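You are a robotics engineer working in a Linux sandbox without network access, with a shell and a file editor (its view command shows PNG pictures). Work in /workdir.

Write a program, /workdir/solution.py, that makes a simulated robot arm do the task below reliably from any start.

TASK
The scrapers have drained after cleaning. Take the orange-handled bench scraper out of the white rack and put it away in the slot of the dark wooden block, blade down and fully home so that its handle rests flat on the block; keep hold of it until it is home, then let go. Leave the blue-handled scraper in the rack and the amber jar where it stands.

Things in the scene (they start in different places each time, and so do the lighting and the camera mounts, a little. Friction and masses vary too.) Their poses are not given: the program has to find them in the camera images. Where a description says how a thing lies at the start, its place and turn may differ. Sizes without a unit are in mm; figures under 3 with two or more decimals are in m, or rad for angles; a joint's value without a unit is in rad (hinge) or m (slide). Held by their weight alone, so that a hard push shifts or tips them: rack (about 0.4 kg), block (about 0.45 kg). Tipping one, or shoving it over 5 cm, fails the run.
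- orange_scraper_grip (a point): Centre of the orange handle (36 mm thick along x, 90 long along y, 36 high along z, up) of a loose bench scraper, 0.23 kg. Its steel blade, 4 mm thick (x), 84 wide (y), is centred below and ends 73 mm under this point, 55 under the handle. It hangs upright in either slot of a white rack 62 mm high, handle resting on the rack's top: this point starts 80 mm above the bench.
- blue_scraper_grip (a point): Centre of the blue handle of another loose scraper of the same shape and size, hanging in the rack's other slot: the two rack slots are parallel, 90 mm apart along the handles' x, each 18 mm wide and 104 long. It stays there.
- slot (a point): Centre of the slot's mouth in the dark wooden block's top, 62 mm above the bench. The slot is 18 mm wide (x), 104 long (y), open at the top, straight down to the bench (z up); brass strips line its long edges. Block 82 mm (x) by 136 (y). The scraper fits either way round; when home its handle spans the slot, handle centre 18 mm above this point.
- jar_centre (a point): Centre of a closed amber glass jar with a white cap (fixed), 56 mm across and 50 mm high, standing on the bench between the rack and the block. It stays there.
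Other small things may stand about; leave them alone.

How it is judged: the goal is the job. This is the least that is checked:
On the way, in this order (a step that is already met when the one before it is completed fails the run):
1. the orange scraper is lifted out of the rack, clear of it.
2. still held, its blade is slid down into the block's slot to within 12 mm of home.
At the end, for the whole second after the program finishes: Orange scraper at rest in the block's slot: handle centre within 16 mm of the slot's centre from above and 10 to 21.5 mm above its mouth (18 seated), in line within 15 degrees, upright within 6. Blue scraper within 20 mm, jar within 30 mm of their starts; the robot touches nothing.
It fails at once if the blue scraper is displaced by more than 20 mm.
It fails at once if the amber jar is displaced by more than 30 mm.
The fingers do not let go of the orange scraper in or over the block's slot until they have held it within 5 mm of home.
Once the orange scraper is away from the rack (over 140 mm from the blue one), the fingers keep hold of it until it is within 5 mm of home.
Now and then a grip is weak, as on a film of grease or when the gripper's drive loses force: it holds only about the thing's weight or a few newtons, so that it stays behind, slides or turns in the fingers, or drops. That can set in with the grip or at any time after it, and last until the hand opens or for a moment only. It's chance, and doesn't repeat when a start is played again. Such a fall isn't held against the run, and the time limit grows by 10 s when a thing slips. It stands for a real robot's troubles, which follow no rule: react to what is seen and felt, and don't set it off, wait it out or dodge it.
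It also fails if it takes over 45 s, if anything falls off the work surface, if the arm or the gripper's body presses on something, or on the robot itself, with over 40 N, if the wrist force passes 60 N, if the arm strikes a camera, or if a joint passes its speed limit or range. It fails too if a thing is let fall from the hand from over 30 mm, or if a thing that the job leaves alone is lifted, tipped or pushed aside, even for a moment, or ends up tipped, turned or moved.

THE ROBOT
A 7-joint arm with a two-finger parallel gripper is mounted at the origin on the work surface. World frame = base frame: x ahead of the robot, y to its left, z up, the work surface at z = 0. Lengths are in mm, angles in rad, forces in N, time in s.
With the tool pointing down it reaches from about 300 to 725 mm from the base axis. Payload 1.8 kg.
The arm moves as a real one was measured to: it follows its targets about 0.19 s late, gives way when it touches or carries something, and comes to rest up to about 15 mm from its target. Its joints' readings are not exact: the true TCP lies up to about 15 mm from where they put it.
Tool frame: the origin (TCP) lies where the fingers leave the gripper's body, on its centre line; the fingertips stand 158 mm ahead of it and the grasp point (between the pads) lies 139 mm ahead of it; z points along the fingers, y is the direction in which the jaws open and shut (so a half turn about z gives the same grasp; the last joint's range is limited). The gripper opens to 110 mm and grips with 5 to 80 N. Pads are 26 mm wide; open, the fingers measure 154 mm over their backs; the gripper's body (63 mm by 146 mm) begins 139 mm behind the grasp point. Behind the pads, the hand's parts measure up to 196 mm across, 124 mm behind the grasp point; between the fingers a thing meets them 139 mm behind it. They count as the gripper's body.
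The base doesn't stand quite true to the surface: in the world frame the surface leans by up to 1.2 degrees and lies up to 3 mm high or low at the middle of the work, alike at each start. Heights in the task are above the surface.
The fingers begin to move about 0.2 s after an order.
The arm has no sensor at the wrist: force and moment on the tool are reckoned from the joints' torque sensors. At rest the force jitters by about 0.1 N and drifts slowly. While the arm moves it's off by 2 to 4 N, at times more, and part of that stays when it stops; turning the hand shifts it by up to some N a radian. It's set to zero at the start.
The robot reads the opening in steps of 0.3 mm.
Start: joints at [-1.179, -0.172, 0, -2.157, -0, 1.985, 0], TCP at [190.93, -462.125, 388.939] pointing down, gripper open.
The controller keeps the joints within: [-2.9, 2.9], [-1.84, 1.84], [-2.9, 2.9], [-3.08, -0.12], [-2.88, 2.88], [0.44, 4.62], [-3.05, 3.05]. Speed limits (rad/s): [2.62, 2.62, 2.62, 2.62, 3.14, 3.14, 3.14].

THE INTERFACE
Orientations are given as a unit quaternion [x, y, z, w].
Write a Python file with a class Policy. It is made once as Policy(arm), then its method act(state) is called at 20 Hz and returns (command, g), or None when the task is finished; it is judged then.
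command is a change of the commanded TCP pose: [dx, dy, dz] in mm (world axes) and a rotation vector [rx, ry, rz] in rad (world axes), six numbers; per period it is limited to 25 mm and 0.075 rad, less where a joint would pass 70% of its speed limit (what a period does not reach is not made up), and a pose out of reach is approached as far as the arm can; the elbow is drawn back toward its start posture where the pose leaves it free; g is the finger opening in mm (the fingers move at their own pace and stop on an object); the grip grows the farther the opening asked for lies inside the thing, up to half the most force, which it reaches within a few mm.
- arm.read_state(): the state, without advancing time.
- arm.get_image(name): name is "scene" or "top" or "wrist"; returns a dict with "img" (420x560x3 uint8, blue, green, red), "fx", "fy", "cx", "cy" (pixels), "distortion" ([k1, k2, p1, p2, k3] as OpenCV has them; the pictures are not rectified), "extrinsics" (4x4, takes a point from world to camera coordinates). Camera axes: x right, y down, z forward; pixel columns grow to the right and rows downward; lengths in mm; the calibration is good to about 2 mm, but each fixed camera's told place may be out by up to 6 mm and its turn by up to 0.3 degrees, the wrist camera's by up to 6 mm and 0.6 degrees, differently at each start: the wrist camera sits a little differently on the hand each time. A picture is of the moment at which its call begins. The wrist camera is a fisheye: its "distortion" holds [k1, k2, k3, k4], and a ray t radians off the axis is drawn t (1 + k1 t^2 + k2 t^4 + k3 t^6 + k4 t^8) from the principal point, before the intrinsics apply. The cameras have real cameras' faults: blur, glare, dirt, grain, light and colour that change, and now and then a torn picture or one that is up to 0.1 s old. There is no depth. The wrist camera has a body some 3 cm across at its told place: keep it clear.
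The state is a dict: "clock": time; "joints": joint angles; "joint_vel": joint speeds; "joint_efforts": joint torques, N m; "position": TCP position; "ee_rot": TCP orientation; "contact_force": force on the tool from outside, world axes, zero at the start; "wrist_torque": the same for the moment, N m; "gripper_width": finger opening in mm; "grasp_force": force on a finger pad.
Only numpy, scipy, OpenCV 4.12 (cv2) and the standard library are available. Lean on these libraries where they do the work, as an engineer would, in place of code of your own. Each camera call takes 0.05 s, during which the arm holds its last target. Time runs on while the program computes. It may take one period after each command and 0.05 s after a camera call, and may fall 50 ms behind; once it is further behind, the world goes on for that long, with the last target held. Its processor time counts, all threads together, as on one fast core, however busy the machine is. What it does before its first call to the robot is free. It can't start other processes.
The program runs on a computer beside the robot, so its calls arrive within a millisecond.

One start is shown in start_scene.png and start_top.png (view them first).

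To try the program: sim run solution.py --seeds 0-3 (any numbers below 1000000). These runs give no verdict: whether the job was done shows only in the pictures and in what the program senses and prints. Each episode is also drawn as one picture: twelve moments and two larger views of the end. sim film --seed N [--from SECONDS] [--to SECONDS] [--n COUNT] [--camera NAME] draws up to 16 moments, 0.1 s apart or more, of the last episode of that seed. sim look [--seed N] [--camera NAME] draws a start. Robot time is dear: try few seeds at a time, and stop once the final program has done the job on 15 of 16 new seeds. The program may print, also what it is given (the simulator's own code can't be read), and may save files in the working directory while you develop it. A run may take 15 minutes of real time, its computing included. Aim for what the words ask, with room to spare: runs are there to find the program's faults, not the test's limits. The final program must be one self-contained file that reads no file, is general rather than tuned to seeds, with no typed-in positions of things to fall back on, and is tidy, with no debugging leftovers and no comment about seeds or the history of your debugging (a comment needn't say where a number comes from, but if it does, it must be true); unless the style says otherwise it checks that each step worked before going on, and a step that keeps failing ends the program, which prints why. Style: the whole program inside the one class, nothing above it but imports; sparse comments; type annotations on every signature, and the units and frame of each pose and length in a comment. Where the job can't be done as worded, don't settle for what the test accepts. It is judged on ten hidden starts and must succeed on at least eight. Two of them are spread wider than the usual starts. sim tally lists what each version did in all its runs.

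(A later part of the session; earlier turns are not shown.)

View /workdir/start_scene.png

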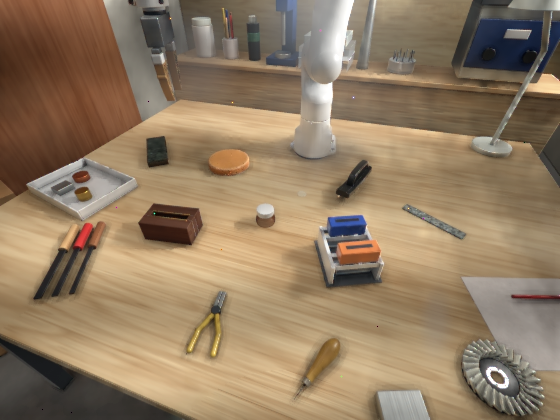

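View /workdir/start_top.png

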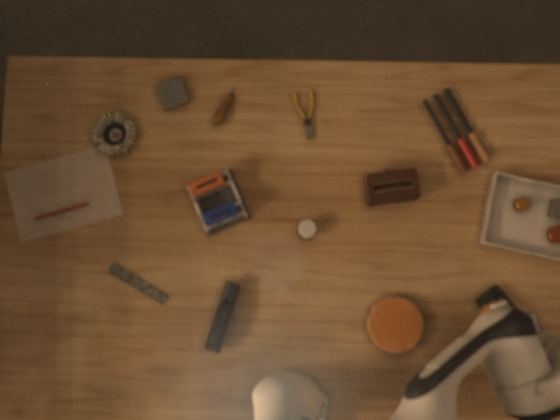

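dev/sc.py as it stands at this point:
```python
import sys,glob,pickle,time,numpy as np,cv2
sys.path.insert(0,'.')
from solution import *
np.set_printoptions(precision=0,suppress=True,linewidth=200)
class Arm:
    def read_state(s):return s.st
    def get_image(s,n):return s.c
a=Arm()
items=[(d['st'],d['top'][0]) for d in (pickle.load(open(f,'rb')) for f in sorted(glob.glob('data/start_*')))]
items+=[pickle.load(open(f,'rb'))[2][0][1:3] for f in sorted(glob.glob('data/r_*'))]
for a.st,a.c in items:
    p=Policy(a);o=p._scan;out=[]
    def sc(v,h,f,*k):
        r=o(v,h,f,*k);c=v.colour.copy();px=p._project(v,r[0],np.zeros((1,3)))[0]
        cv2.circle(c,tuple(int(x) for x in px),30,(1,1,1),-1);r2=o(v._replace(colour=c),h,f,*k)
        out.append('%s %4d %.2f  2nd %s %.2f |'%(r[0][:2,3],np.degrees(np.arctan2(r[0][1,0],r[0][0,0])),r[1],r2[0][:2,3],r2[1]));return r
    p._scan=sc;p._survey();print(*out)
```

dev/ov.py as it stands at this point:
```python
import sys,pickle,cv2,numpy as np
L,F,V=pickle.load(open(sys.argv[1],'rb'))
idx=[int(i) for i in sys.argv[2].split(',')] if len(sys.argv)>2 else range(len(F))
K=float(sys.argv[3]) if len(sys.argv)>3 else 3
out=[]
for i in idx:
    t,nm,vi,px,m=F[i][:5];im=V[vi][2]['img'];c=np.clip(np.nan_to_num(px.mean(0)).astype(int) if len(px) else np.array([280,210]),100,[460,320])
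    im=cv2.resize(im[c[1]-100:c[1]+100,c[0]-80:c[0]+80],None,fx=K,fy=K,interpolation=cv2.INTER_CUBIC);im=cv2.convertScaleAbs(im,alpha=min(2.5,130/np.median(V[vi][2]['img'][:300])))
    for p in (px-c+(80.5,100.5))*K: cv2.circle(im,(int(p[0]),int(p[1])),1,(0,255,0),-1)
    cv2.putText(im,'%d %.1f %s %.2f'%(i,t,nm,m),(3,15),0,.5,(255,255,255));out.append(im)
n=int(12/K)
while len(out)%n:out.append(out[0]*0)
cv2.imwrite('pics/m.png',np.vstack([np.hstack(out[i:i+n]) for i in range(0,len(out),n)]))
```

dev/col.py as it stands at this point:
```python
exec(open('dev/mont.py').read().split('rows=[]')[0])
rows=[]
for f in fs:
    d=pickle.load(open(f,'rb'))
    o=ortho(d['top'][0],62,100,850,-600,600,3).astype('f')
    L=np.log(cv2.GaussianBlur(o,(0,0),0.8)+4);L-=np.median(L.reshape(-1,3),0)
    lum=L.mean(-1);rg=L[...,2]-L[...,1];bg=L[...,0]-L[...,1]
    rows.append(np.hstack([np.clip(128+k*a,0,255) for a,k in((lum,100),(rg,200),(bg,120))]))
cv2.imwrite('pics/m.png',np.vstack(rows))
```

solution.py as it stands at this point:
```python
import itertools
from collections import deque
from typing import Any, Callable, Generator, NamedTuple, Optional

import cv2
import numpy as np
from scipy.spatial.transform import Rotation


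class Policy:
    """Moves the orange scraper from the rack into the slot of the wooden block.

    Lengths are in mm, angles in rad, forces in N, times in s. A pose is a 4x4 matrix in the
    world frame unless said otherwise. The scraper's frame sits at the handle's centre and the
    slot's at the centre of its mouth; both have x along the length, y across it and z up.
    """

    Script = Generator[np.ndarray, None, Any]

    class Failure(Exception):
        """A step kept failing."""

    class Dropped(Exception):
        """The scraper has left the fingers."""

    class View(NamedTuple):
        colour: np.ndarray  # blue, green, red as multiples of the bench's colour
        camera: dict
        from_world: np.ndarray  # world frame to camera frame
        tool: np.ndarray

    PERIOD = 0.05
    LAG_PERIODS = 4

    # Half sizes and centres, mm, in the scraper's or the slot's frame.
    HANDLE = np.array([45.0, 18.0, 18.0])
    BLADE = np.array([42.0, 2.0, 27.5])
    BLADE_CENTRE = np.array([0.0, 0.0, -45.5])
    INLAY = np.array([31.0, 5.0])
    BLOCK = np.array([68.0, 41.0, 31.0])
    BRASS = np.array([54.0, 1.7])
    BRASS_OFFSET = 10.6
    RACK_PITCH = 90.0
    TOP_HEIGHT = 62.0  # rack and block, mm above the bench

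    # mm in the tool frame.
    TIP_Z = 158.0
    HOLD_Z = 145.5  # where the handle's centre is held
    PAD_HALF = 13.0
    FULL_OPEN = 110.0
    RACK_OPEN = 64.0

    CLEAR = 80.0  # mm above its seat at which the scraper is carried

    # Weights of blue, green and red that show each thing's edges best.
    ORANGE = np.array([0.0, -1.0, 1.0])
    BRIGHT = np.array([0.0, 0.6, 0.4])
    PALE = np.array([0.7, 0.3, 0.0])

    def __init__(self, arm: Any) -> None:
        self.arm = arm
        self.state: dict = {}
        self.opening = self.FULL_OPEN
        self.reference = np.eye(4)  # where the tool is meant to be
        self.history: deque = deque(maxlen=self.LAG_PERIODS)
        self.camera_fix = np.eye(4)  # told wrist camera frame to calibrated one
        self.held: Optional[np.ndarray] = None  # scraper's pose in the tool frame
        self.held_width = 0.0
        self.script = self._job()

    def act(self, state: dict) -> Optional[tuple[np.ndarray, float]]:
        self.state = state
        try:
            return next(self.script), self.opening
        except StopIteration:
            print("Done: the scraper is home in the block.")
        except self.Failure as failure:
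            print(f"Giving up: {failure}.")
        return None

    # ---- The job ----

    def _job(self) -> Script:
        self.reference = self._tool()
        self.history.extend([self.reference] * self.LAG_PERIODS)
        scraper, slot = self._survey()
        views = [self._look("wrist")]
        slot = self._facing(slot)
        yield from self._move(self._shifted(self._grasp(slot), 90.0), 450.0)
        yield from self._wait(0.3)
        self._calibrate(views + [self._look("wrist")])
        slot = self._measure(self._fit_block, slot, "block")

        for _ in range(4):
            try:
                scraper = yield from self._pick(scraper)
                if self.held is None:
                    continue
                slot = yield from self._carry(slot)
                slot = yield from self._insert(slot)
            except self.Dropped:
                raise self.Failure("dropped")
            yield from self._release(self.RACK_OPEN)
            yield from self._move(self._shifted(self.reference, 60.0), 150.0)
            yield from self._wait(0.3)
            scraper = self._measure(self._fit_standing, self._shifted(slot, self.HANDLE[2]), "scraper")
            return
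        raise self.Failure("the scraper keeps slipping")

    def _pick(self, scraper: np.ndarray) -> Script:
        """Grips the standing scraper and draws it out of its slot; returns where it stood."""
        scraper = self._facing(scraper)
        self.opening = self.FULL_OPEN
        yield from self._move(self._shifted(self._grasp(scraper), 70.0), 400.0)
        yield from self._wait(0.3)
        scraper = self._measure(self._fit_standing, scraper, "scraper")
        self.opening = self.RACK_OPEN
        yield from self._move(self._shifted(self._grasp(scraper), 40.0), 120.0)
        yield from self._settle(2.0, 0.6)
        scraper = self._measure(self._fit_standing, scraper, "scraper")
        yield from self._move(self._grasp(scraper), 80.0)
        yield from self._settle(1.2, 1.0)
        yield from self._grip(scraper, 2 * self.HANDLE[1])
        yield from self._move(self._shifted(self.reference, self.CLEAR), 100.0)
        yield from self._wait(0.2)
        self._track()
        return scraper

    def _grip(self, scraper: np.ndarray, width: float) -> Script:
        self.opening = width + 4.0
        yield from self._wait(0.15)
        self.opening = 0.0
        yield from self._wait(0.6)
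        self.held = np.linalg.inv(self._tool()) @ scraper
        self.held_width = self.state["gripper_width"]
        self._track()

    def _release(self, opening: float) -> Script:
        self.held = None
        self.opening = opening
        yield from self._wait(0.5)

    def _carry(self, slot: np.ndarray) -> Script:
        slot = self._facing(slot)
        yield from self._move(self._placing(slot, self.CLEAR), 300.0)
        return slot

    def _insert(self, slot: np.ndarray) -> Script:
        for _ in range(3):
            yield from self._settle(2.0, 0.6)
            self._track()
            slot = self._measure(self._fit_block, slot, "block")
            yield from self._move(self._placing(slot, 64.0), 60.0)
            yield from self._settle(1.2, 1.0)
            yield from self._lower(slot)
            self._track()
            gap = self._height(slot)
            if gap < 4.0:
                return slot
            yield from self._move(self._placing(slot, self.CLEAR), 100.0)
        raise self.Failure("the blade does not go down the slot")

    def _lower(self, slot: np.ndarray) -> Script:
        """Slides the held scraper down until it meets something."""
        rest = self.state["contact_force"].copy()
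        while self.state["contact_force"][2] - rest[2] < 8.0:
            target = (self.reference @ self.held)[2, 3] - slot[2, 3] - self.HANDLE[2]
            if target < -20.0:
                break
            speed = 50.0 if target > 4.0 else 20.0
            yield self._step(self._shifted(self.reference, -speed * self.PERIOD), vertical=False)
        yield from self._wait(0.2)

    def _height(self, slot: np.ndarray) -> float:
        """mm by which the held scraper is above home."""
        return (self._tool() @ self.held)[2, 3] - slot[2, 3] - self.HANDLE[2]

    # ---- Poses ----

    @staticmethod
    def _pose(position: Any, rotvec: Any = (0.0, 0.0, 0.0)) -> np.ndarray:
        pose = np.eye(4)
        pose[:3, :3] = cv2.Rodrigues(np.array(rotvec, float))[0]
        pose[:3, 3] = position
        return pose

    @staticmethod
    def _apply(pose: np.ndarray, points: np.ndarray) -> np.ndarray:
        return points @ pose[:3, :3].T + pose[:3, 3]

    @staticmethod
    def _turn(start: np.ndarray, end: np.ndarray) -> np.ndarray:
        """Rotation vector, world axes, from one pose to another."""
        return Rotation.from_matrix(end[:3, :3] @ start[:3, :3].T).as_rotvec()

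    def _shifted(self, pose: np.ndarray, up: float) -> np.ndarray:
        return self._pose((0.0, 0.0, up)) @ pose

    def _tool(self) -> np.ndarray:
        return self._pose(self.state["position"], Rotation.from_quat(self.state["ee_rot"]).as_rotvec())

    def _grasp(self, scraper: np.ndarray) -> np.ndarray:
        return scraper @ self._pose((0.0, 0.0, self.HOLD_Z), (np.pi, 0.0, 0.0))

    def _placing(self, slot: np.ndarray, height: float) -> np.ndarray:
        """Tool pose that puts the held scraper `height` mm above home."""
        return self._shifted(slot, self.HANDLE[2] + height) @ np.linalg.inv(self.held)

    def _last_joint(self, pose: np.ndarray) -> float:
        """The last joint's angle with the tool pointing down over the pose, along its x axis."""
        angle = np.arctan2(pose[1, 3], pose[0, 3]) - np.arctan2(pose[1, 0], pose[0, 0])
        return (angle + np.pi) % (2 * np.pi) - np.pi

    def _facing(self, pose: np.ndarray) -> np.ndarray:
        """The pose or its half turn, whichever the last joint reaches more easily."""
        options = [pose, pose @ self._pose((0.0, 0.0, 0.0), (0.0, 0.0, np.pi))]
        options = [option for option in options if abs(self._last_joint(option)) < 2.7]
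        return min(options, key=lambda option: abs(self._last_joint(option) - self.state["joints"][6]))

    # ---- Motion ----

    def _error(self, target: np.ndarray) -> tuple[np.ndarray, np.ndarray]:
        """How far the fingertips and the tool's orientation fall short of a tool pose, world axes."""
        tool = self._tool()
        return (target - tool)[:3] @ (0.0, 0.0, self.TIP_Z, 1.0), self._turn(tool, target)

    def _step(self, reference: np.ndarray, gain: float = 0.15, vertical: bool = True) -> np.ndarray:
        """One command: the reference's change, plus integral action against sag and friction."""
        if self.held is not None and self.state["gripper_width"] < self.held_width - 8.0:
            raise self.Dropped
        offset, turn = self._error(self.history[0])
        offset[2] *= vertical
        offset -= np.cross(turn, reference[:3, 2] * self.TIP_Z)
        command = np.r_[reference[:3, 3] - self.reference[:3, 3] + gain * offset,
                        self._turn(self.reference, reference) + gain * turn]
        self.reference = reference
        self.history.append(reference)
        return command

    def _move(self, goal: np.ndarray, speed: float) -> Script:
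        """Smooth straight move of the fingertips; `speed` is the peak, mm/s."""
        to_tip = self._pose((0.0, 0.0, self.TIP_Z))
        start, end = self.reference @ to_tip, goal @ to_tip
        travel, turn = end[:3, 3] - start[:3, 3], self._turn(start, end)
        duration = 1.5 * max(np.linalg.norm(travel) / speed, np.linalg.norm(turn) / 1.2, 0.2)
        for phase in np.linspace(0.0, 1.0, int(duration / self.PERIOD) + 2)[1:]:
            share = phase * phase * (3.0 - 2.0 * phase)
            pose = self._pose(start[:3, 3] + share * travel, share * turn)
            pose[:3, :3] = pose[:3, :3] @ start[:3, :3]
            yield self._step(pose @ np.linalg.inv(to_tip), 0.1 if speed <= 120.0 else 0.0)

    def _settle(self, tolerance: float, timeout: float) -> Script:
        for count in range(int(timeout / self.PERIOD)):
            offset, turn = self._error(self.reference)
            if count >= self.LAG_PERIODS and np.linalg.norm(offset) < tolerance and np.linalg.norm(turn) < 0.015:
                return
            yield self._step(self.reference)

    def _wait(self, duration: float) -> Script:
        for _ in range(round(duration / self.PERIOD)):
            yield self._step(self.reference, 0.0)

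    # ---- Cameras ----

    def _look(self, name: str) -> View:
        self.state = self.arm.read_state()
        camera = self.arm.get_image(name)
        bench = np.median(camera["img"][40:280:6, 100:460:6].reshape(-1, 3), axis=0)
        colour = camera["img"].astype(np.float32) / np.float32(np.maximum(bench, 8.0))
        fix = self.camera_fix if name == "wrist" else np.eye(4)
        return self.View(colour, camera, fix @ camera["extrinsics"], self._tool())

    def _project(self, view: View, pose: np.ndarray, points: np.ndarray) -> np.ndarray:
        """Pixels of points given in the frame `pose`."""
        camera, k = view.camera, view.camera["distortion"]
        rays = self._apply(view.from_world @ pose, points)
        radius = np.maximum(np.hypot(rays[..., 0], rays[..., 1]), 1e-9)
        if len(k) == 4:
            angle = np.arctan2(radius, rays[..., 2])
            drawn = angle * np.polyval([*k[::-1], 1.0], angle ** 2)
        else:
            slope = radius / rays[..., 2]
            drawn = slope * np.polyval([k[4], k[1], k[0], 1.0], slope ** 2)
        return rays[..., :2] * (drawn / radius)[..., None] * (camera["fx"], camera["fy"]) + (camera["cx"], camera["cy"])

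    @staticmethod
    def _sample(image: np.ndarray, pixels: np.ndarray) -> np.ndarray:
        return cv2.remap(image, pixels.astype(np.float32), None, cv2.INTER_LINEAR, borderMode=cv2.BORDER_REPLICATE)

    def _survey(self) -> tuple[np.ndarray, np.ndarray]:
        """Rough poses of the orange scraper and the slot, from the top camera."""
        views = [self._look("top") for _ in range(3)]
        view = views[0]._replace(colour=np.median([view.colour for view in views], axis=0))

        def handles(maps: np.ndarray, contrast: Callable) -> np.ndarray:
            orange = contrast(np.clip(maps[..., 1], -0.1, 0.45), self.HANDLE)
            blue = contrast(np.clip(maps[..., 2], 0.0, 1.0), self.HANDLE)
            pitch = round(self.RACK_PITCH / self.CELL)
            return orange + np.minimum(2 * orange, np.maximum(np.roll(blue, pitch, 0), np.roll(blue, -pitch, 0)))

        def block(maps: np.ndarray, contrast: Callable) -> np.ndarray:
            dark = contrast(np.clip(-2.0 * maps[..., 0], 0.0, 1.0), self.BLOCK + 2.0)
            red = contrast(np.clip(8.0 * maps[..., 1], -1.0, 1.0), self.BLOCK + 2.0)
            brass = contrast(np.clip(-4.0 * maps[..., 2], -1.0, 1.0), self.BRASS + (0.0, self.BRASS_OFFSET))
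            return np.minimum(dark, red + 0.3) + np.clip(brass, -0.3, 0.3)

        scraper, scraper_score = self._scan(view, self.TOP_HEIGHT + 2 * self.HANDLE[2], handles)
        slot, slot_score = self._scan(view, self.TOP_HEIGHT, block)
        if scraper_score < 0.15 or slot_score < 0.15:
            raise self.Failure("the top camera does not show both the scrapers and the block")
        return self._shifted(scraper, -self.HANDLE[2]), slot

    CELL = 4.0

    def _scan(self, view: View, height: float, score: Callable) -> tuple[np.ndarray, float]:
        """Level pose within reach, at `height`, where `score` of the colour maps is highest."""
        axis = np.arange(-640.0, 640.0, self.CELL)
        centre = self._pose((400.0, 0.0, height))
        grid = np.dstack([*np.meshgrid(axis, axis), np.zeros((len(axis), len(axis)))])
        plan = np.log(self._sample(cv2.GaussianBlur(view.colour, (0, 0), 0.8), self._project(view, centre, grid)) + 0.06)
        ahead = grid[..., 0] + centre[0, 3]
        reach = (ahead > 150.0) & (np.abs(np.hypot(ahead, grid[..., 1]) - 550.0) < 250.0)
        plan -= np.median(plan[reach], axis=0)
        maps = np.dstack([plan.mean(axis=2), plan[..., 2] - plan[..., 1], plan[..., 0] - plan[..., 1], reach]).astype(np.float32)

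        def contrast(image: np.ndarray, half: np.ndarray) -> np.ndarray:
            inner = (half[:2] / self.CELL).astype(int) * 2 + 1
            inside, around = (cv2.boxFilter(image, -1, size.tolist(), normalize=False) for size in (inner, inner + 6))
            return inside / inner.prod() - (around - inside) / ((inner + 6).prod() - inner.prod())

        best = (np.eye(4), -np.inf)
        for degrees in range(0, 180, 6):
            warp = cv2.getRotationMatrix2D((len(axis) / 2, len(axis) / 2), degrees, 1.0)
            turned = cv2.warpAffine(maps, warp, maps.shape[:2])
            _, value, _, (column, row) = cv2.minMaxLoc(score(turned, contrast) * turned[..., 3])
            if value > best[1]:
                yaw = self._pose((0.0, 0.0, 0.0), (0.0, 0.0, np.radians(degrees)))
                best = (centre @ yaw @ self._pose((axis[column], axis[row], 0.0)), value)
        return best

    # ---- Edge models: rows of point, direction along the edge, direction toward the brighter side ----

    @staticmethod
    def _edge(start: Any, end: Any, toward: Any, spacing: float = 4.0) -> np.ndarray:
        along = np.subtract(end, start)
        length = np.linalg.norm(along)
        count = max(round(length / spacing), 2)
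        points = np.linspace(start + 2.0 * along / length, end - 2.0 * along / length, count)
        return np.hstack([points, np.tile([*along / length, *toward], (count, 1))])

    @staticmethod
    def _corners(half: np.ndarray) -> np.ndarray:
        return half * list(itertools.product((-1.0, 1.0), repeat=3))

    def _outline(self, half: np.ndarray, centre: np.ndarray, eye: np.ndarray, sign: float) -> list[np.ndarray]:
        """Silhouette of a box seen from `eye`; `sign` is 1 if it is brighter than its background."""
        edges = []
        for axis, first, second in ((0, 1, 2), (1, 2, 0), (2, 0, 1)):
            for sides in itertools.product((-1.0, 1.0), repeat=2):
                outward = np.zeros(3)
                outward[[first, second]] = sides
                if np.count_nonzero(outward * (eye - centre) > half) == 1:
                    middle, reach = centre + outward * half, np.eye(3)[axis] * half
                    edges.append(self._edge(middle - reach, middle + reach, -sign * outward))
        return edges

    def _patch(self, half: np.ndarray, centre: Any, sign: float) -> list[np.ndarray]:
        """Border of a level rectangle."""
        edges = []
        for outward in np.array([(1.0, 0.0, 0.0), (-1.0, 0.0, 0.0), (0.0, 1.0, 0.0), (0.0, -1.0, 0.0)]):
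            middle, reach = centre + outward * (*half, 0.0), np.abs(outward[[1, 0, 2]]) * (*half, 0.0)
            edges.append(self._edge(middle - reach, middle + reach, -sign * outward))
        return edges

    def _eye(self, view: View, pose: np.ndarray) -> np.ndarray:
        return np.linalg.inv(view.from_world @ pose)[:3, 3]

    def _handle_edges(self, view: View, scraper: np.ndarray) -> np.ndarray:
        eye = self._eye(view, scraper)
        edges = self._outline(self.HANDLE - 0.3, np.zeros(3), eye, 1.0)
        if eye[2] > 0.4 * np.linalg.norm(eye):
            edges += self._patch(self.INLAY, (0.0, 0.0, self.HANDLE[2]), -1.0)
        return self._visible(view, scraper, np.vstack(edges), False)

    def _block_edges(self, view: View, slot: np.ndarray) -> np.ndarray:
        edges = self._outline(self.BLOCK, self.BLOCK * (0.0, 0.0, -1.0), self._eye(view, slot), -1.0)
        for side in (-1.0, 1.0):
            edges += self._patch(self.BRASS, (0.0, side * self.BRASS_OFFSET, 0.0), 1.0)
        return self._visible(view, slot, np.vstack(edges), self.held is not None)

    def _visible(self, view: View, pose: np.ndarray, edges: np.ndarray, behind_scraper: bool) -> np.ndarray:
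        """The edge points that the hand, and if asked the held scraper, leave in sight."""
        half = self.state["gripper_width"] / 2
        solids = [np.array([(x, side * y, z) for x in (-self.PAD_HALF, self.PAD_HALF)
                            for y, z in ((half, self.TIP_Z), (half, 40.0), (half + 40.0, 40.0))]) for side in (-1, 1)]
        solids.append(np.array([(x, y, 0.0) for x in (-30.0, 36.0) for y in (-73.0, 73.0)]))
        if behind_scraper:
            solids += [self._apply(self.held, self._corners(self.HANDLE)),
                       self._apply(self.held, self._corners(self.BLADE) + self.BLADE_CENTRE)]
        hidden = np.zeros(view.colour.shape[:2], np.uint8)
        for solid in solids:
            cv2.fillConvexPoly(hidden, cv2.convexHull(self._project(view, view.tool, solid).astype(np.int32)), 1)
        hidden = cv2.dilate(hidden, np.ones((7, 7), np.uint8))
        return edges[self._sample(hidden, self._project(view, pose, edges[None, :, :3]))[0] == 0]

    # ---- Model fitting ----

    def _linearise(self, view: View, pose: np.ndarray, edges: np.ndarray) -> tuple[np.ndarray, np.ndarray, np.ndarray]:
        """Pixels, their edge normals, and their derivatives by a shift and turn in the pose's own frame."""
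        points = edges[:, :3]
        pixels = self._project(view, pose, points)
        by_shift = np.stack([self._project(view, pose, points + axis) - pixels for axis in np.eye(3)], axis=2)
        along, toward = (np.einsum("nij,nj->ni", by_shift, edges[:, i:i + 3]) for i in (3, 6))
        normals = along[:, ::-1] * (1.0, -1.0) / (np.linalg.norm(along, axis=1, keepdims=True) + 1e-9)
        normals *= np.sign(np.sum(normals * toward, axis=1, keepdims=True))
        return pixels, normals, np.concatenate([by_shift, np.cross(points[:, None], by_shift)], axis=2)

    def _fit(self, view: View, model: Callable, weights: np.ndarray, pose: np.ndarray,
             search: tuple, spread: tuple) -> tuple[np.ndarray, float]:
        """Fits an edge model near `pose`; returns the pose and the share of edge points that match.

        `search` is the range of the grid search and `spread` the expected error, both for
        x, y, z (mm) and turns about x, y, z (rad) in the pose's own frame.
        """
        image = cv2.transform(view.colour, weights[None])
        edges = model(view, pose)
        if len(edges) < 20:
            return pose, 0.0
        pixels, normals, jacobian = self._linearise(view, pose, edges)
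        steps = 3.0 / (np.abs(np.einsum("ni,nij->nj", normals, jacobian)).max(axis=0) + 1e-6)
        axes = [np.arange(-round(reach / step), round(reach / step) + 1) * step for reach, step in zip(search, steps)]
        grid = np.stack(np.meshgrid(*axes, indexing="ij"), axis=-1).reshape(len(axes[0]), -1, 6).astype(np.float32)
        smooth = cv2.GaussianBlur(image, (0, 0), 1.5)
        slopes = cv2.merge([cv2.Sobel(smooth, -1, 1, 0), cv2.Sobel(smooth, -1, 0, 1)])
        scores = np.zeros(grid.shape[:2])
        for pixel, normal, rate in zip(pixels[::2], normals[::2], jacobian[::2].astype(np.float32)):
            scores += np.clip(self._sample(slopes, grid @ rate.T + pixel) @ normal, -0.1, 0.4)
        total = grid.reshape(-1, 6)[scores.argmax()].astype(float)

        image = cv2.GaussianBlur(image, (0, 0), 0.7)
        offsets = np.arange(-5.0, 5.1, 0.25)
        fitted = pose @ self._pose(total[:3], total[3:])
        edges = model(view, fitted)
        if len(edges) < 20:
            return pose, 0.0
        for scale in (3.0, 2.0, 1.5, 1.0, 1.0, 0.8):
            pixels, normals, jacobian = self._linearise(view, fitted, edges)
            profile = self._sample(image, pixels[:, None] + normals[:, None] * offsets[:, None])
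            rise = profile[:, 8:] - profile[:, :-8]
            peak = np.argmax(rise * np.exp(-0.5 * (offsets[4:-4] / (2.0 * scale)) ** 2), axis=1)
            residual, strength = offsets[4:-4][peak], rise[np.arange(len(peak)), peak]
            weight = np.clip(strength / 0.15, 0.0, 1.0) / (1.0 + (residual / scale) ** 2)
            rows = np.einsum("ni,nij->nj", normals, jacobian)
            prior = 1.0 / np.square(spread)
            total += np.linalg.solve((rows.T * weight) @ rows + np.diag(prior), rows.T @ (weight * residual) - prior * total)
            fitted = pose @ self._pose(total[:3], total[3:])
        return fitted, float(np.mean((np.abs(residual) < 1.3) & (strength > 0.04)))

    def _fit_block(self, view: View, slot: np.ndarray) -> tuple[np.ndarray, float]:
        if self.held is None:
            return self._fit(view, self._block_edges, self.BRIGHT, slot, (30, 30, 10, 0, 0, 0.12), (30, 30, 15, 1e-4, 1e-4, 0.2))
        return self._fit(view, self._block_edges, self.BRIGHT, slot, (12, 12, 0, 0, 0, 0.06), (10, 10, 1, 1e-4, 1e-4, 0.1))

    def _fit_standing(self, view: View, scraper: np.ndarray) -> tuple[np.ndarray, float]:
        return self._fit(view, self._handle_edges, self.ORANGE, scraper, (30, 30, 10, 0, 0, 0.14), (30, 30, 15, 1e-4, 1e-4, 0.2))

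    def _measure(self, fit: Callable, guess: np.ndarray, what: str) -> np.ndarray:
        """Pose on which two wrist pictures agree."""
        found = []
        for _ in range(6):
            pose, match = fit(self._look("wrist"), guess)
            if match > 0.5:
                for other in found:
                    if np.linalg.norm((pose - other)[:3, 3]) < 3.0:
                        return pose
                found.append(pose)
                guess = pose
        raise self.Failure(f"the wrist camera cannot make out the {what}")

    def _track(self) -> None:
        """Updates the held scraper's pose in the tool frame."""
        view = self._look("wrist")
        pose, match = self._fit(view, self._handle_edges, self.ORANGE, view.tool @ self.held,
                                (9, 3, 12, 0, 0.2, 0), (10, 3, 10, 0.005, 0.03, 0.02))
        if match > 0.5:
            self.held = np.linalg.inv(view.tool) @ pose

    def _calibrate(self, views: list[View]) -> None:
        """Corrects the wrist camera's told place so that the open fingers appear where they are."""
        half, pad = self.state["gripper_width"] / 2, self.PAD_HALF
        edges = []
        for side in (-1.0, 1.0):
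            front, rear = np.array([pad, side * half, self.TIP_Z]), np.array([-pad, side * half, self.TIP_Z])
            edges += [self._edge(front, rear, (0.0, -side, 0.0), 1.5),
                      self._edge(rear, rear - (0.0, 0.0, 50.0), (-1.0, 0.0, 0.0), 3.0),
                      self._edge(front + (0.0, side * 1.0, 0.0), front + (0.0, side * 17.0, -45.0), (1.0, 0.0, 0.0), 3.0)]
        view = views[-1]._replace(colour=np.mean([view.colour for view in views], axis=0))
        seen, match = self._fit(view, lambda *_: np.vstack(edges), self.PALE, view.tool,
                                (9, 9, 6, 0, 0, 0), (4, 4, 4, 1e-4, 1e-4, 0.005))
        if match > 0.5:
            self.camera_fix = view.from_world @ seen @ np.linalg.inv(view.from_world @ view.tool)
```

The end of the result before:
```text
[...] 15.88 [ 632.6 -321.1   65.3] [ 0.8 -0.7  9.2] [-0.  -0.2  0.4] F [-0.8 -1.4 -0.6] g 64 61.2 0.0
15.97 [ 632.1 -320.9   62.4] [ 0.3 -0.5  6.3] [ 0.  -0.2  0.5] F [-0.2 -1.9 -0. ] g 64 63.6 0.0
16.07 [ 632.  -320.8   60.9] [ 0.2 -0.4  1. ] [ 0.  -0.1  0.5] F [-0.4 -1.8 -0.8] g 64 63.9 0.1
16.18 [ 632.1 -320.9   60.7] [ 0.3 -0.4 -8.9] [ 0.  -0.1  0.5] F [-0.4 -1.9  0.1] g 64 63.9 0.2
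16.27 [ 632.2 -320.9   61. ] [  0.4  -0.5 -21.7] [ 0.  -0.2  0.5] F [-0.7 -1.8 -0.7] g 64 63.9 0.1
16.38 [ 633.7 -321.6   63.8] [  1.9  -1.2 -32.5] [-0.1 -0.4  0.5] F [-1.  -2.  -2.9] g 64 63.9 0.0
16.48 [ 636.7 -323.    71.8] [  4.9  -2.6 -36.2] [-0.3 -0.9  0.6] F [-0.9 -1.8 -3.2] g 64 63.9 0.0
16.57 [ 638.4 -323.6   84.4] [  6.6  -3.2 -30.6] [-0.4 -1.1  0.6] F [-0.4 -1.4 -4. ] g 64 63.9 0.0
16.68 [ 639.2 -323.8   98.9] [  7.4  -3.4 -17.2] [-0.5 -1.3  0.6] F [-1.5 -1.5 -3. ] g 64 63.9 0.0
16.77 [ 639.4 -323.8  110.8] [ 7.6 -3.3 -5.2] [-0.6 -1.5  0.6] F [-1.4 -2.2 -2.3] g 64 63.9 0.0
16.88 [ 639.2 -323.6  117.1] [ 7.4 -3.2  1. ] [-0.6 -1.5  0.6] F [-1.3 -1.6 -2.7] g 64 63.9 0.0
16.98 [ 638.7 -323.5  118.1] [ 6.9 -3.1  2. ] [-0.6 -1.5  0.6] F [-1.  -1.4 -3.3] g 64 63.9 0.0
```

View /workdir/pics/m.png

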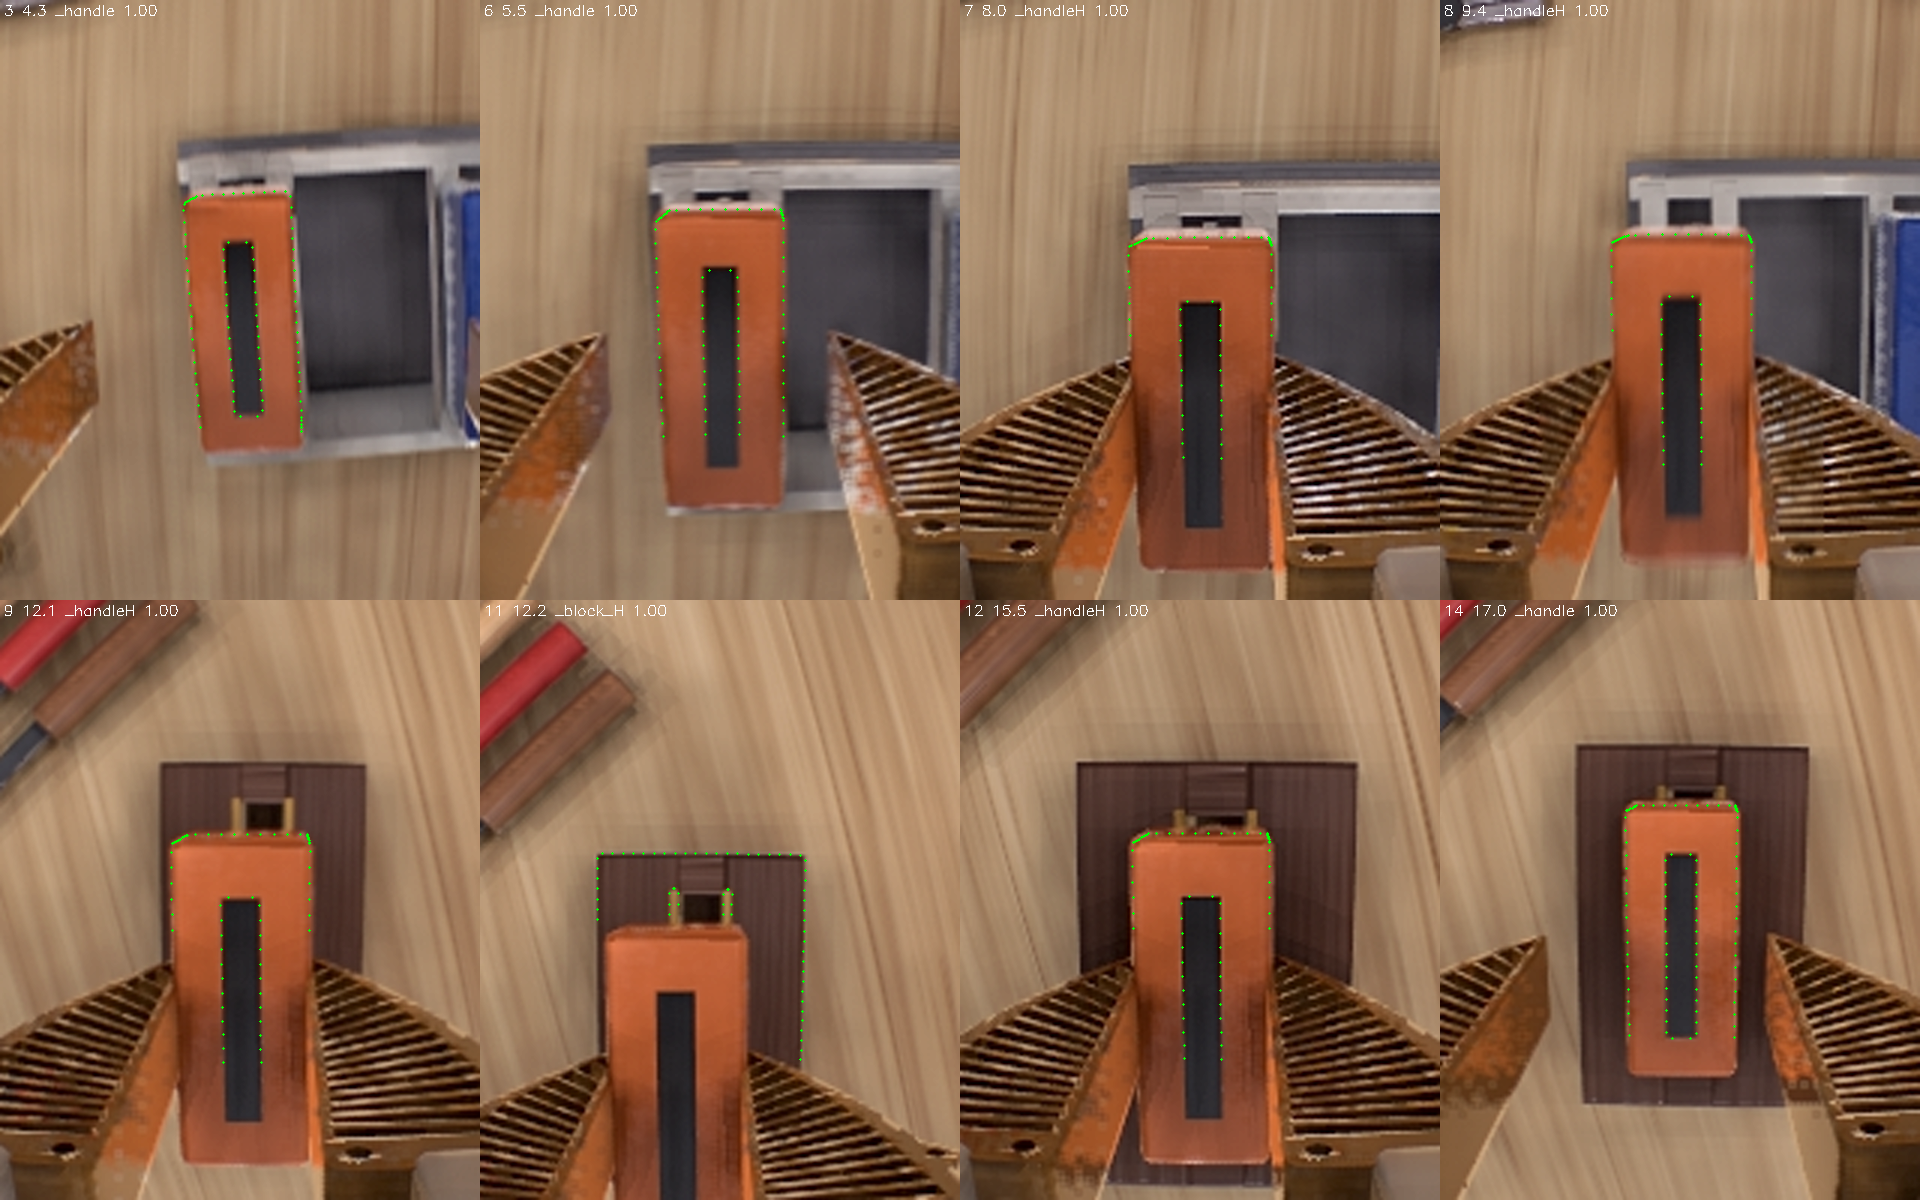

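```bash
cd /workdir; python3 - <<'E'
s=open('solution.py').read()
a=s.index("        solids.append(np.array([(x, y, 0.0)");b=s.index("    # ---- Model fitting")
s=s[:a]+'''        solids.append(np.array([(x, y, 0.0) for x in (-60.0, 36.0) for y in (-73.0, 73.0)]))
        if behind_scraper:
            solids += [self._apply(self.held, self._corners(self.HANDLE)),
                       self._apply(self.held, self._corners(self.BLADE) + self.BLADE_CENTRE)]
        eye = self._eye(view, view.tool)

        def slopes(points: np.ndarray) -> np.ndarray:
            return (points - eye)[:, :2] / (points - eye)[:, 2:]

        rays = slopes(self._apply(np.linalg.inv(view.tool) @ pose, edges[:, :3]))
        seen = np.ones(len(edges), bool)
        for solid in solids:
            sides = ConvexHull(slopes(solid)).equations
            seen &= (rays @ sides[:, :2].T + sides[:, 2]).max(axis=1) > 0.012
        return edges[seen]

'''+s[b:]
s=s.replace("from scipy.spatial.transform","from scipy.spatial import ConvexHull\nfrom scipy.spatial.transform")
s=s.replace("count = max(round(length / spacing), 2)","count = max(round(length / spacing), 8)")
s=s.replace('''                    middle, reach = centre + outward * half, np.eye(3)[axis] * half
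                    edges.append(''','''                    middle, reach = centre + outward * half, np.eye(3)[axis] * half
                    if abs(eye - middle)[axis] < 0.9 * np.linalg.norm(eye - middle):
                        edges.append(''')
open('solution.py','w').write(s)
E
cat > dev/rp.py <<'E'
import sys,glob,pickle,time,numpy as np,cv2
sys.path.insert(0,'.')
from solution import *
np.set_printoptions(precision=1,suppress=True,linewidth=200)
class Arm:
    def read_state(s):return s.st
    def get_image(s,n):return s.c
a=Arm()
for f in sys.argv[1:]:
    L,F,V=pickle.load(open(f,'rb'));p=Policy(a);print(f)
    for t,nm,vi,px,m,p0,p1,held,se,sp in F[1:]:
        _,a.st,a.c,fw=V[vi];v=p._look('wrist')._replace(from_world=fw);p.held=held
        if nm.startswith('_block'): r,m=p._fit_block(v,p0)
        elif held is None: r,m=p._fit_standing(v,p0)
        else:
            p0=v.tool@p._pose((0,0,146),(np.pi,0,0));r,m=p._fit(v,p._handle_edges,p.ORANGE,p0,se,(10,3,10,.005,.1,.02))
        tt=np.linalg.inv(v.tool)@r
        # residuals by edge
        s=''
        if nm.startswith('_handle'):
            e=p._handle_edges(v,r);pix,n,J=p._linearise(v,r,e);im=cv2.GaussianBlur(cv2.transform(v.colour,p.ORANGE[None]),(0,0),.7);o=np.arange(-5,5.1,.25)
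            pr=p._sample(im,pix[:,None]+n[:,None]*o[:,None]);res=o[4:-4][(pr[:,8:]-pr[:,:-8]).argmax(1)]
            for nme,k in dict(front=e[:,0]>44,rear=e[:,0]<-44,side=abs(e[:,1])>17,inF=abs(e[:,0]-p.INLAY[0])<.1,inR=abs(e[:,0]+p.INLAY[0])<.1,inS=abs(abs(e[:,1])-p.INLAY[1])<.01).items(): s+=' %s %.2f'%(nme,res[k].mean() if k.any() else 9)
        print('%.1f %s %.2f'%(t,nm,m),r[:3,3],tt[:3,3],'pitch %.1f'%np.degrees(tt[2,0]),s)
E
python3 dev/rp.py data/r_*
cat > dev/col.py <<'E'
exec(open('dev/mont.py').read().split('rows=[]')[0])
rows=[]
for f in fs:
    d=pickle.load(open(f,'rb'))
    o=ortho(d['top'][0],62,450,850,-560,-60,1.5)
    rows.append(cv2.convertScaleAbs(o,alpha=150/np.median(o)))
cv2.imwrite('pics/m.png',cv2.resize(np.vstack([np.hstack(rows[:3]),np.hstack(rows[3:])]),None,fx=1.5,fy=1.5))
E
python3 dev/col.py
```

View /workdir/pics/m.png

```text
data/r_1799218976099.pkl
2.6 _block_ 0.94 [ 601.7 -137.2   60.6] [ 22.7  -6.5 233.4] pitch -0.6 
2.7 _block_ 0.94 [ 601.7 -137.1   60.2] [ 21.2  -7.1 234. ] pitch -0.5 
4.5 _handle 1.00 [655.7 239.8  71.7] [ -4.8 -23.6 220.5] pitch -0.7  front 0.64 rear -0.33 side 0.30 inF 0.78 inR 0.00 inS -0.21
4.5 _handle 1.00 [655.8 240.1  70.8] [ -6.5 -21.6 221.4] pitch -0.6  front 0.33 rear 9.00 side 0.02 inF 0.62 inR -0.16 inS -0.16
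5.7 _handle 1.00 [652.6 239.   76.2] [  5.8   6.2 175.2] pitch 0.1  front 0.00 rear 9.00 side -0.49 inF -0.47 inR -0.50 inS -0.22
5.8 _handle 1.00 [652.4 238.7  77.4] [  7.2   6.4 174.6] pitch 0.0  front 0.53 rear 9.00 side -0.36 inF 0.00 inR -0.44 inS -0.17
8.1 _handleH 1.00 [653.7 239.3  78.9] [  0.8  -0.  148.1] pitch 1.5  front 0.06 rear 9.00 side -0.38 inF 0.09 inR 9.00 inS -0.21
9.6 _handleH 1.00 [650.3 236.4 168.5] [  2.7   0.3 143. ] pitch 0.7  front 1.83 rear 9.00 side 0.29 inF -1.00 inR 9.00 inS -0.38
12.1 _handleH 1.00 [ 603.  -137.7  158.1] [  2.   -0.2 148.9] pitch -1.9  front 0.11 rear 9.00 side -0.31 inF 0.00 inR 9.00 inS -0.28
12.1 _block_H 0.99 [ 601.5 -137.2   60.7] [ -0.9   1.  245.5] pitch 1.3 
12.2 _block_H 0.99 [ 601.7 -137.6   60.9] [  0.1   1.5 244.7] pitch 1.3 
16.1 _handleH 1.00 [ 603.2 -137.4   71.6] [  1.7  -0.3 150.4] pitch -1.6  front 0.67 rear 9.00 side -0.08 inF -0.09 inR 9.00 inS -0.09
17.6 _handle 1.00 [ 602.9 -137.2   71.3] [ -3.3   6.8 201.7] pitch 0.3  front -0.94 rear 9.00 side -0.20 inF -0.50 inR -0.22 inS -0.15
17.6 _handle 1.00 [ 603.2 -137.9   72.4] [ -2.4   6.6 200.5] pitch 0.3  front -0.50 rear 9.00 side -0.21 inF -1.25 inR -0.50 inS -0.27
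17.7 _handle 1.00 [ 603.3 -137.8   72.4] [ -2.3   6.3 200.5] pitch 0.3  front -0.86 rear 9.00 side -0.24 inF -0.50 inR -0.50 inS -0.19
data/r_1799218978602.pkl
2.4 _block_ 1.00 [ 631.8 -320.7   60.2] [ 14.6  -5.8 232.2] pitch -0.6 
2.4 _block_ 1.00 [ 631.8 -320.5   59.9] [ 12.6  -5.7 233.1] pitch -0.5 
4.3 _handle 1.00 [629.6  85.5  71.4] [ -3.6 -15.1 219.9] pitch 0.3  front 0.31 rear 0.00 side -0.13 inF 0.31 inR -0.06 inS -0.16
4.3 _handle 1.00 [629.6  85.8  71.3] [ -5.8 -14.9 219.8] pitch 0.3  front 0.31 rear -0.14 side -0.08 inF 0.34 inR -0.22 inS -0.16
5.5 _handle 1.00 [627.9  85.9  75. ] [ -1.4  -0.  177. ] pitch -0.0  front 0.72 rear 9.00 side -0.51 inF 0.50 inR -0.16 inS -0.37
5.5 _handle 1.00 [627.8  86.   74.5] [ -1.4   1.1 178.4] pitch -0.1  front 0.75 rear 9.00 side -0.45 inF 0.00 inR -0.50 inS -0.36
8.0 _handleH 1.00 [628.9  86.3  77.8] [ -0.4   0.3 148.2] pitch 2.5  front -0.06 rear 9.00 side -0.07 inF 0.00 inR 9.00 inS -0.28
9.4 _handleH 1.00 [626.4  86.1 152.3] [ -0.8  -0.3 158.3] pitch 1.3  front -0.03 rear 9.00 side -0.78 inF -0.22 inR -0.25 inS -0.21
12.1 _handleH 1.00 [ 633.7 -319.4  156.4] [  0.7  -0.  154.4] pitch 0.8  front -0.03 rear 9.00 side -0.08 inF 0.00 inR 0.16 inS -0.30
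12.1 _block_H 1.00 [ 631.8 -321.    60.4] [ -1.1   2.2 249.3] pitch 2.5 
12.2 _block_H 1.00 [ 631.8 -320.9   60.3] [ -1.1   2.7 248.6] pitch 2.4 
15.5 _handleH 0.99 [ 632.6 -321.5   71.4] [  0.3  -0.  155.2] pitch 1.5  front -0.06 rear 9.00 side 0.07 inF 0.00 inR 0.12 inS -0.27
17.0 _handle 1.00 [ 632.8 -322.2   70.9] [ -0.9   7.6 204.9] pitch 1.4  front 0.28 rear 0.17 side -0.14 inF 0.25 inR -0.12 inS -0.47
17.0 _handle 1.00 [ 632.8 -322.1   70.1] [ -1.    7.1 205.6] pitch 1.4  front 0.14 rear 0.14 side -0.14 inF 0.25 inR 0.00 inS -0.18
```

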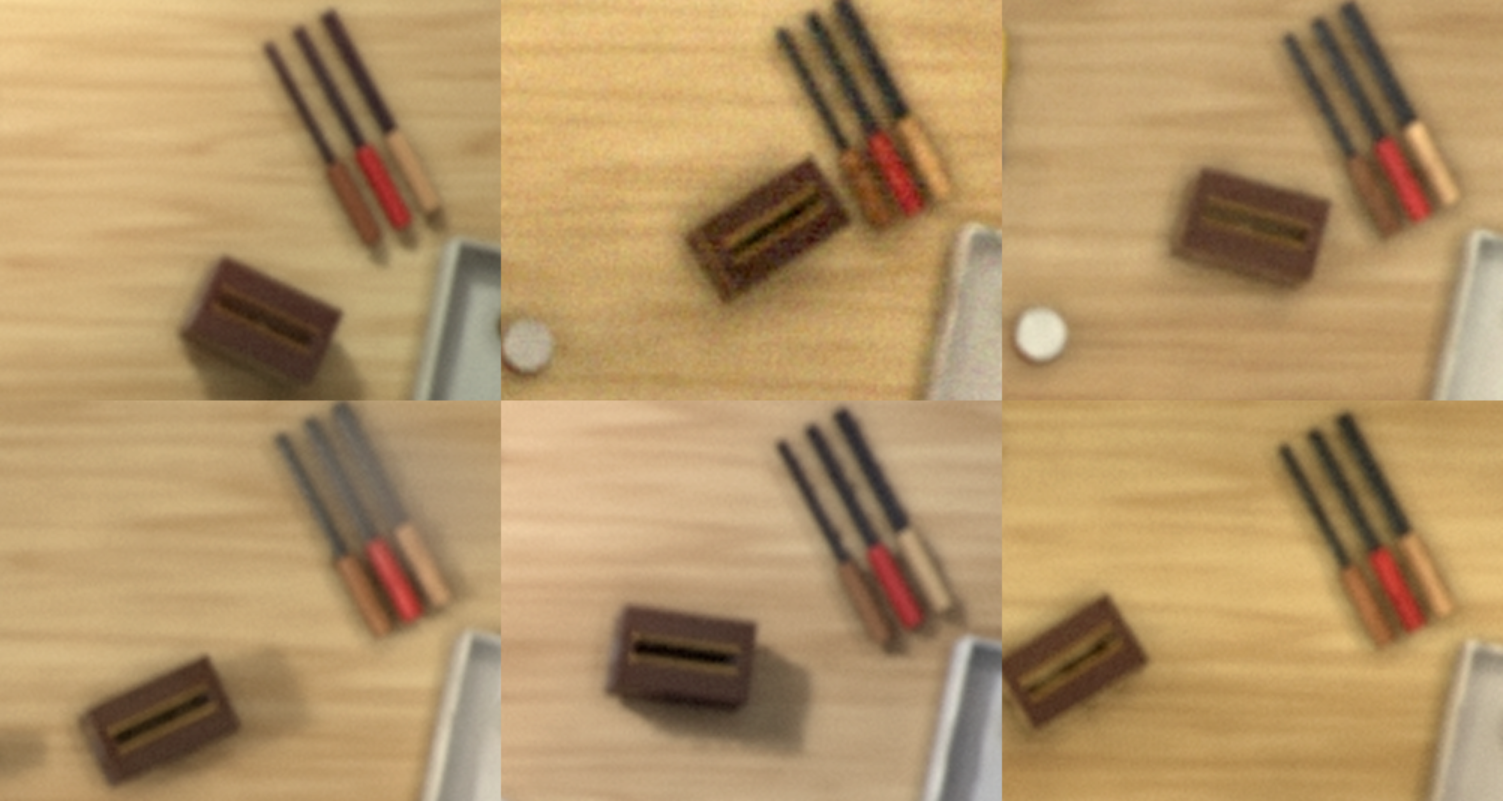

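```bash
cd /workdir; python3 - <<'E'
s=open('solution.py').read()
s=s.replace("maps = np.dstack([plan.mean(axis=2),","maps = np.dstack([plan[..., 2],")
s=s.replace("(-60.0, 36.0)","(-60.0, 22.0)")
s=s.replace("INLAY = np.array([31.0, 5.0])","INLAY = np.array([30.0, 4.8])").replace("self.HANDLE - 0.3","self.HANDLE - 0.8")
s=s.replace("np.clip(-2.0 * maps[..., 0], 0.0, 1.0)","np.clip(-2.5 * maps[..., 0] - 0.3, 0.0, 1.0)")
s=s.replace("np.minimum(dark, red + 0.3) + np.clip(brass, -0.3, 0.3)","np.minimum(dark, red + 0.5) + np.minimum(np.clip(brass, -0.2, 0.2), dark / 3.0)")
open('solution.py','w').write(s)
E
python3 dev/sc.py; python3 dev/rp.py data/r_*
```

```text
[531. 207.]  114 0.64  2nd [ 655. -434.] 0.24 | [ 531. -325.]   66 0.71  2nd [ 211. -555.] 0.61 |
[618.  96.]   66 0.75  2nd [ 663. -443.] 0.25 | [ 616. -319.]  119 0.87  2nd [ 218. -624.] 0.57 |
[616.  80.]   90 0.66  2nd [ 660. -450.] 0.29 | [ 625. -309.]   78 0.84  2nd [ 211. -612.] 0.48 |
[653. 159.]   59 0.59  2nd [ 662. -442.] 0.28 | [ 528. -219.]  114 0.86  2nd [260. 158.] 0.43 |
[518. 192.]   78 0.69  2nd [ 656. -443.] 0.28 | [ 576. -208.]    0 0.63  2nd [ 564. -324.] 0.64 |
[638. 240.]   66 0.72  2nd [ 654. -443.] 0.27 | [ 589. -127.]  119 0.90  2nd [240. 190.] 0.46 |
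[638. 240.]   66 0.73  2nd [ 654. -443.] 0.27 | [ 589. -127.]  119 0.88  2nd [246. 177.] 0.50 |
[616.  80.]   90 0.66  2nd [ 660. -450.] 0.29 | [ 625. -309.]   78 0.84  2nd [ 206. -619.] 0.46 |
data/r_1799218976099.pkl
2.6 _block_ 0.94 [ 601.7 -137.2   60.6] [ 22.7  -6.5 233.4] pitch -0.6 
2.7 _block_ 0.94 [ 601.7 -137.1   60.2] [ 21.2  -7.1 234. ] pitch -0.5 
4.5 _handle 1.00 [654.6 238.8  77.1] [ -3.5 -22.9 215.1] pitch -0.7  front 0.89 rear -0.08 side 0.14 inF 1.31 inR 0.22 inS -0.11
4.5 _handle 1.00 [654.6 238.9  76.7] [ -5.  -20.9 215.4] pitch -0.6  front 0.72 rear -0.06 side -0.12 inF 0.91 inR 0.06 inS -0.07
5.7 _handle 1.00 [652. 238.  81.] [  7.1   6.3 170.4] pitch 0.1  front 0.50 rear 0.33 side -0.64 inF 0.00 inR -0.19 inS -0.15
5.8 _handle 1.00 [651.8 237.7  82. ] [  8.3   6.5 170.1] pitch 0.0  front 0.97 rear 0.64 side -0.51 inF 0.50 inR 0.00 inS -0.09
8.1 _handleH 1.00 [653.2 238.4  80.1] [  1.8  -0.  146.9] pitch 2.0  front 0.42 rear 0.58 side -0.61 inF 0.00 inR 0.50 inS 0.01
9.6 _handleH 1.00 [650.9 237.  164.7] [  1.8  -0.  146.9] pitch 2.0  front 0.39 rear 0.58 side -0.82 inF 0.00 inR 0.50 inS 0.00
12.1 _handleH 1.00 [ 603.5 -139.   163.9] [  3.5   0.2 143.2] pitch -0.8  front 0.17 rear 0.17 side -0.24 inF 0.00 inR 0.12 inS -0.15
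12.1 _block_H 0.99 [ 601.5 -137.2   60.7] [ -0.9   1.  245.5] pitch 1.3 
12.2 _block_H 0.99 [ 601.7 -137.6   60.9] [  0.1   1.5 244.7] pitch 1.3 
16.1 _handleH 1.00 [ 603.6 -139.    78.6] [  3.2   0.1 143.3] pitch -0.5  front 0.78 rear 0.50 side -0.01 inF 0.25 inR 0.75 inS -0.06
17.6 _handle 1.00 [ 603.6 -139.    77.8] [ -1.4   7.  195.2] pitch 0.3  front 0.22 rear 0.86 side -0.30 inF -0.41 inR 0.12 inS -0.09
17.6 _handle 1.00 [ 603.8 -139.4   78.2] [ -0.7   6.7 194.7] pitch 0.3  front 0.06 rear 0.47 side -0.40 inF -1.00 inR -0.22 inS -0.22
17.7 _handle 1.00 [ 604.  -139.6   79. ] [ -0.4   6.5 193.9] pitch 0.3  front -0.19 rear 0.31 side -0.26 inF -0.50 inR -0.25 inS -0.12
data/r_1799218978602.pkl
2.4 _block_ 1.00 [ 631.8 -320.7   60.2] [ 14.6  -5.8 232.2] pitch -0.6 
2.4 _block_ 1.00 [ 631.8 -320.5   59.9] [ 12.6  -5.7 233.1] pitch -0.5 
4.3 _handle 1.00 [629.2  84.2  76.8] [ -2.3 -14.6 214.5] pitch 0.3  front 0.58 rear 0.22 side -0.28 inF 0.75 inR 0.19 inS -0.11
4.3 _handle 1.00 [629.2  84.3  77. ] [ -4.3 -14.3 214.1] pitch 0.3  front 0.69 rear 0.11 side -0.22 inF 0.72 inR 0.03 inS -0.07
5.5 _handle 1.00 [627.8  84.3  78.9] [  0.1   0.2 173.1] pitch -0.0  front 1.36 rear 0.89 side -0.72 inF 0.50 inR 0.75 inS -0.27
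5.5 _handle 1.00 [627.7  84.4  79. ] [  0.2   1.3 173.9] pitch -0.1  front 1.50 rear 1.14 side -0.65 inF 0.25 inR 0.25 inS -0.25
8.0 _handleH 1.00 [629.1  85.6  77.9] [  0.3   0.2 148.2] pitch 2.5  front 0.25 rear 0.72 side -0.67 inF 0.50 inR 0.50 inS -0.05
9.4 _handleH 1.00 [626.3  84.7 156.9] [  0.7  -0.1 153.7] pitch 2.0  front 0.25 rear 0.64 side -0.82 inF 0.00 inR 0.00 inS -0.07
12.1 _handleH 1.00 [ 633.1 -320.6  160.9] [  2.2   0.2 150. ] pitch 1.1  front 0.19 rear 0.39 side -0.22 inF 0.25 inR 0.50 inS -0.17
12.1 _block_H 1.00 [ 631.8 -321.    60.4] [ -1.1   2.2 249.3] pitch 2.5 
12.2 _block_H 1.00 [ 631.8 -320.9   60.3] [ -1.1   2.7 248.6] pitch 2.4 
15.5 _handleH 0.99 [ 632.  -322.6   76.3] [  1.6   0.3 150.4] pitch 2.4  front 0.08 rear 0.75 side -0.08 inF 0.25 inR 0.25 inS -0.07
17.0 _handle 1.00 [ 632.2 -323.3   76.1] [  0.4   7.7 199.8] pitch 1.4  front 0.53 rear 0.39 side -0.33 inF 0.75 inR 0.03 inS -0.33
17.0 _handle 1.00 [ 632.2 -323.2   75.7] [  0.3   7.2 200.1] pitch 1.4  front 0.44 rear 0.44 side -0.29 inF 0.75 inR 0.12 inS 0.00
```

```bash
cd /workdir; mkdir -p tops; time (for i in $(seq 100 147); do f=$(sim look --seed $i --camera top | awk '{print $2}'); mv $f tops/$i.png; done); ls tops | wc -l
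```

```text
48

real	4m8.921s
user	0m2.355s
sys	0m0.840s
```

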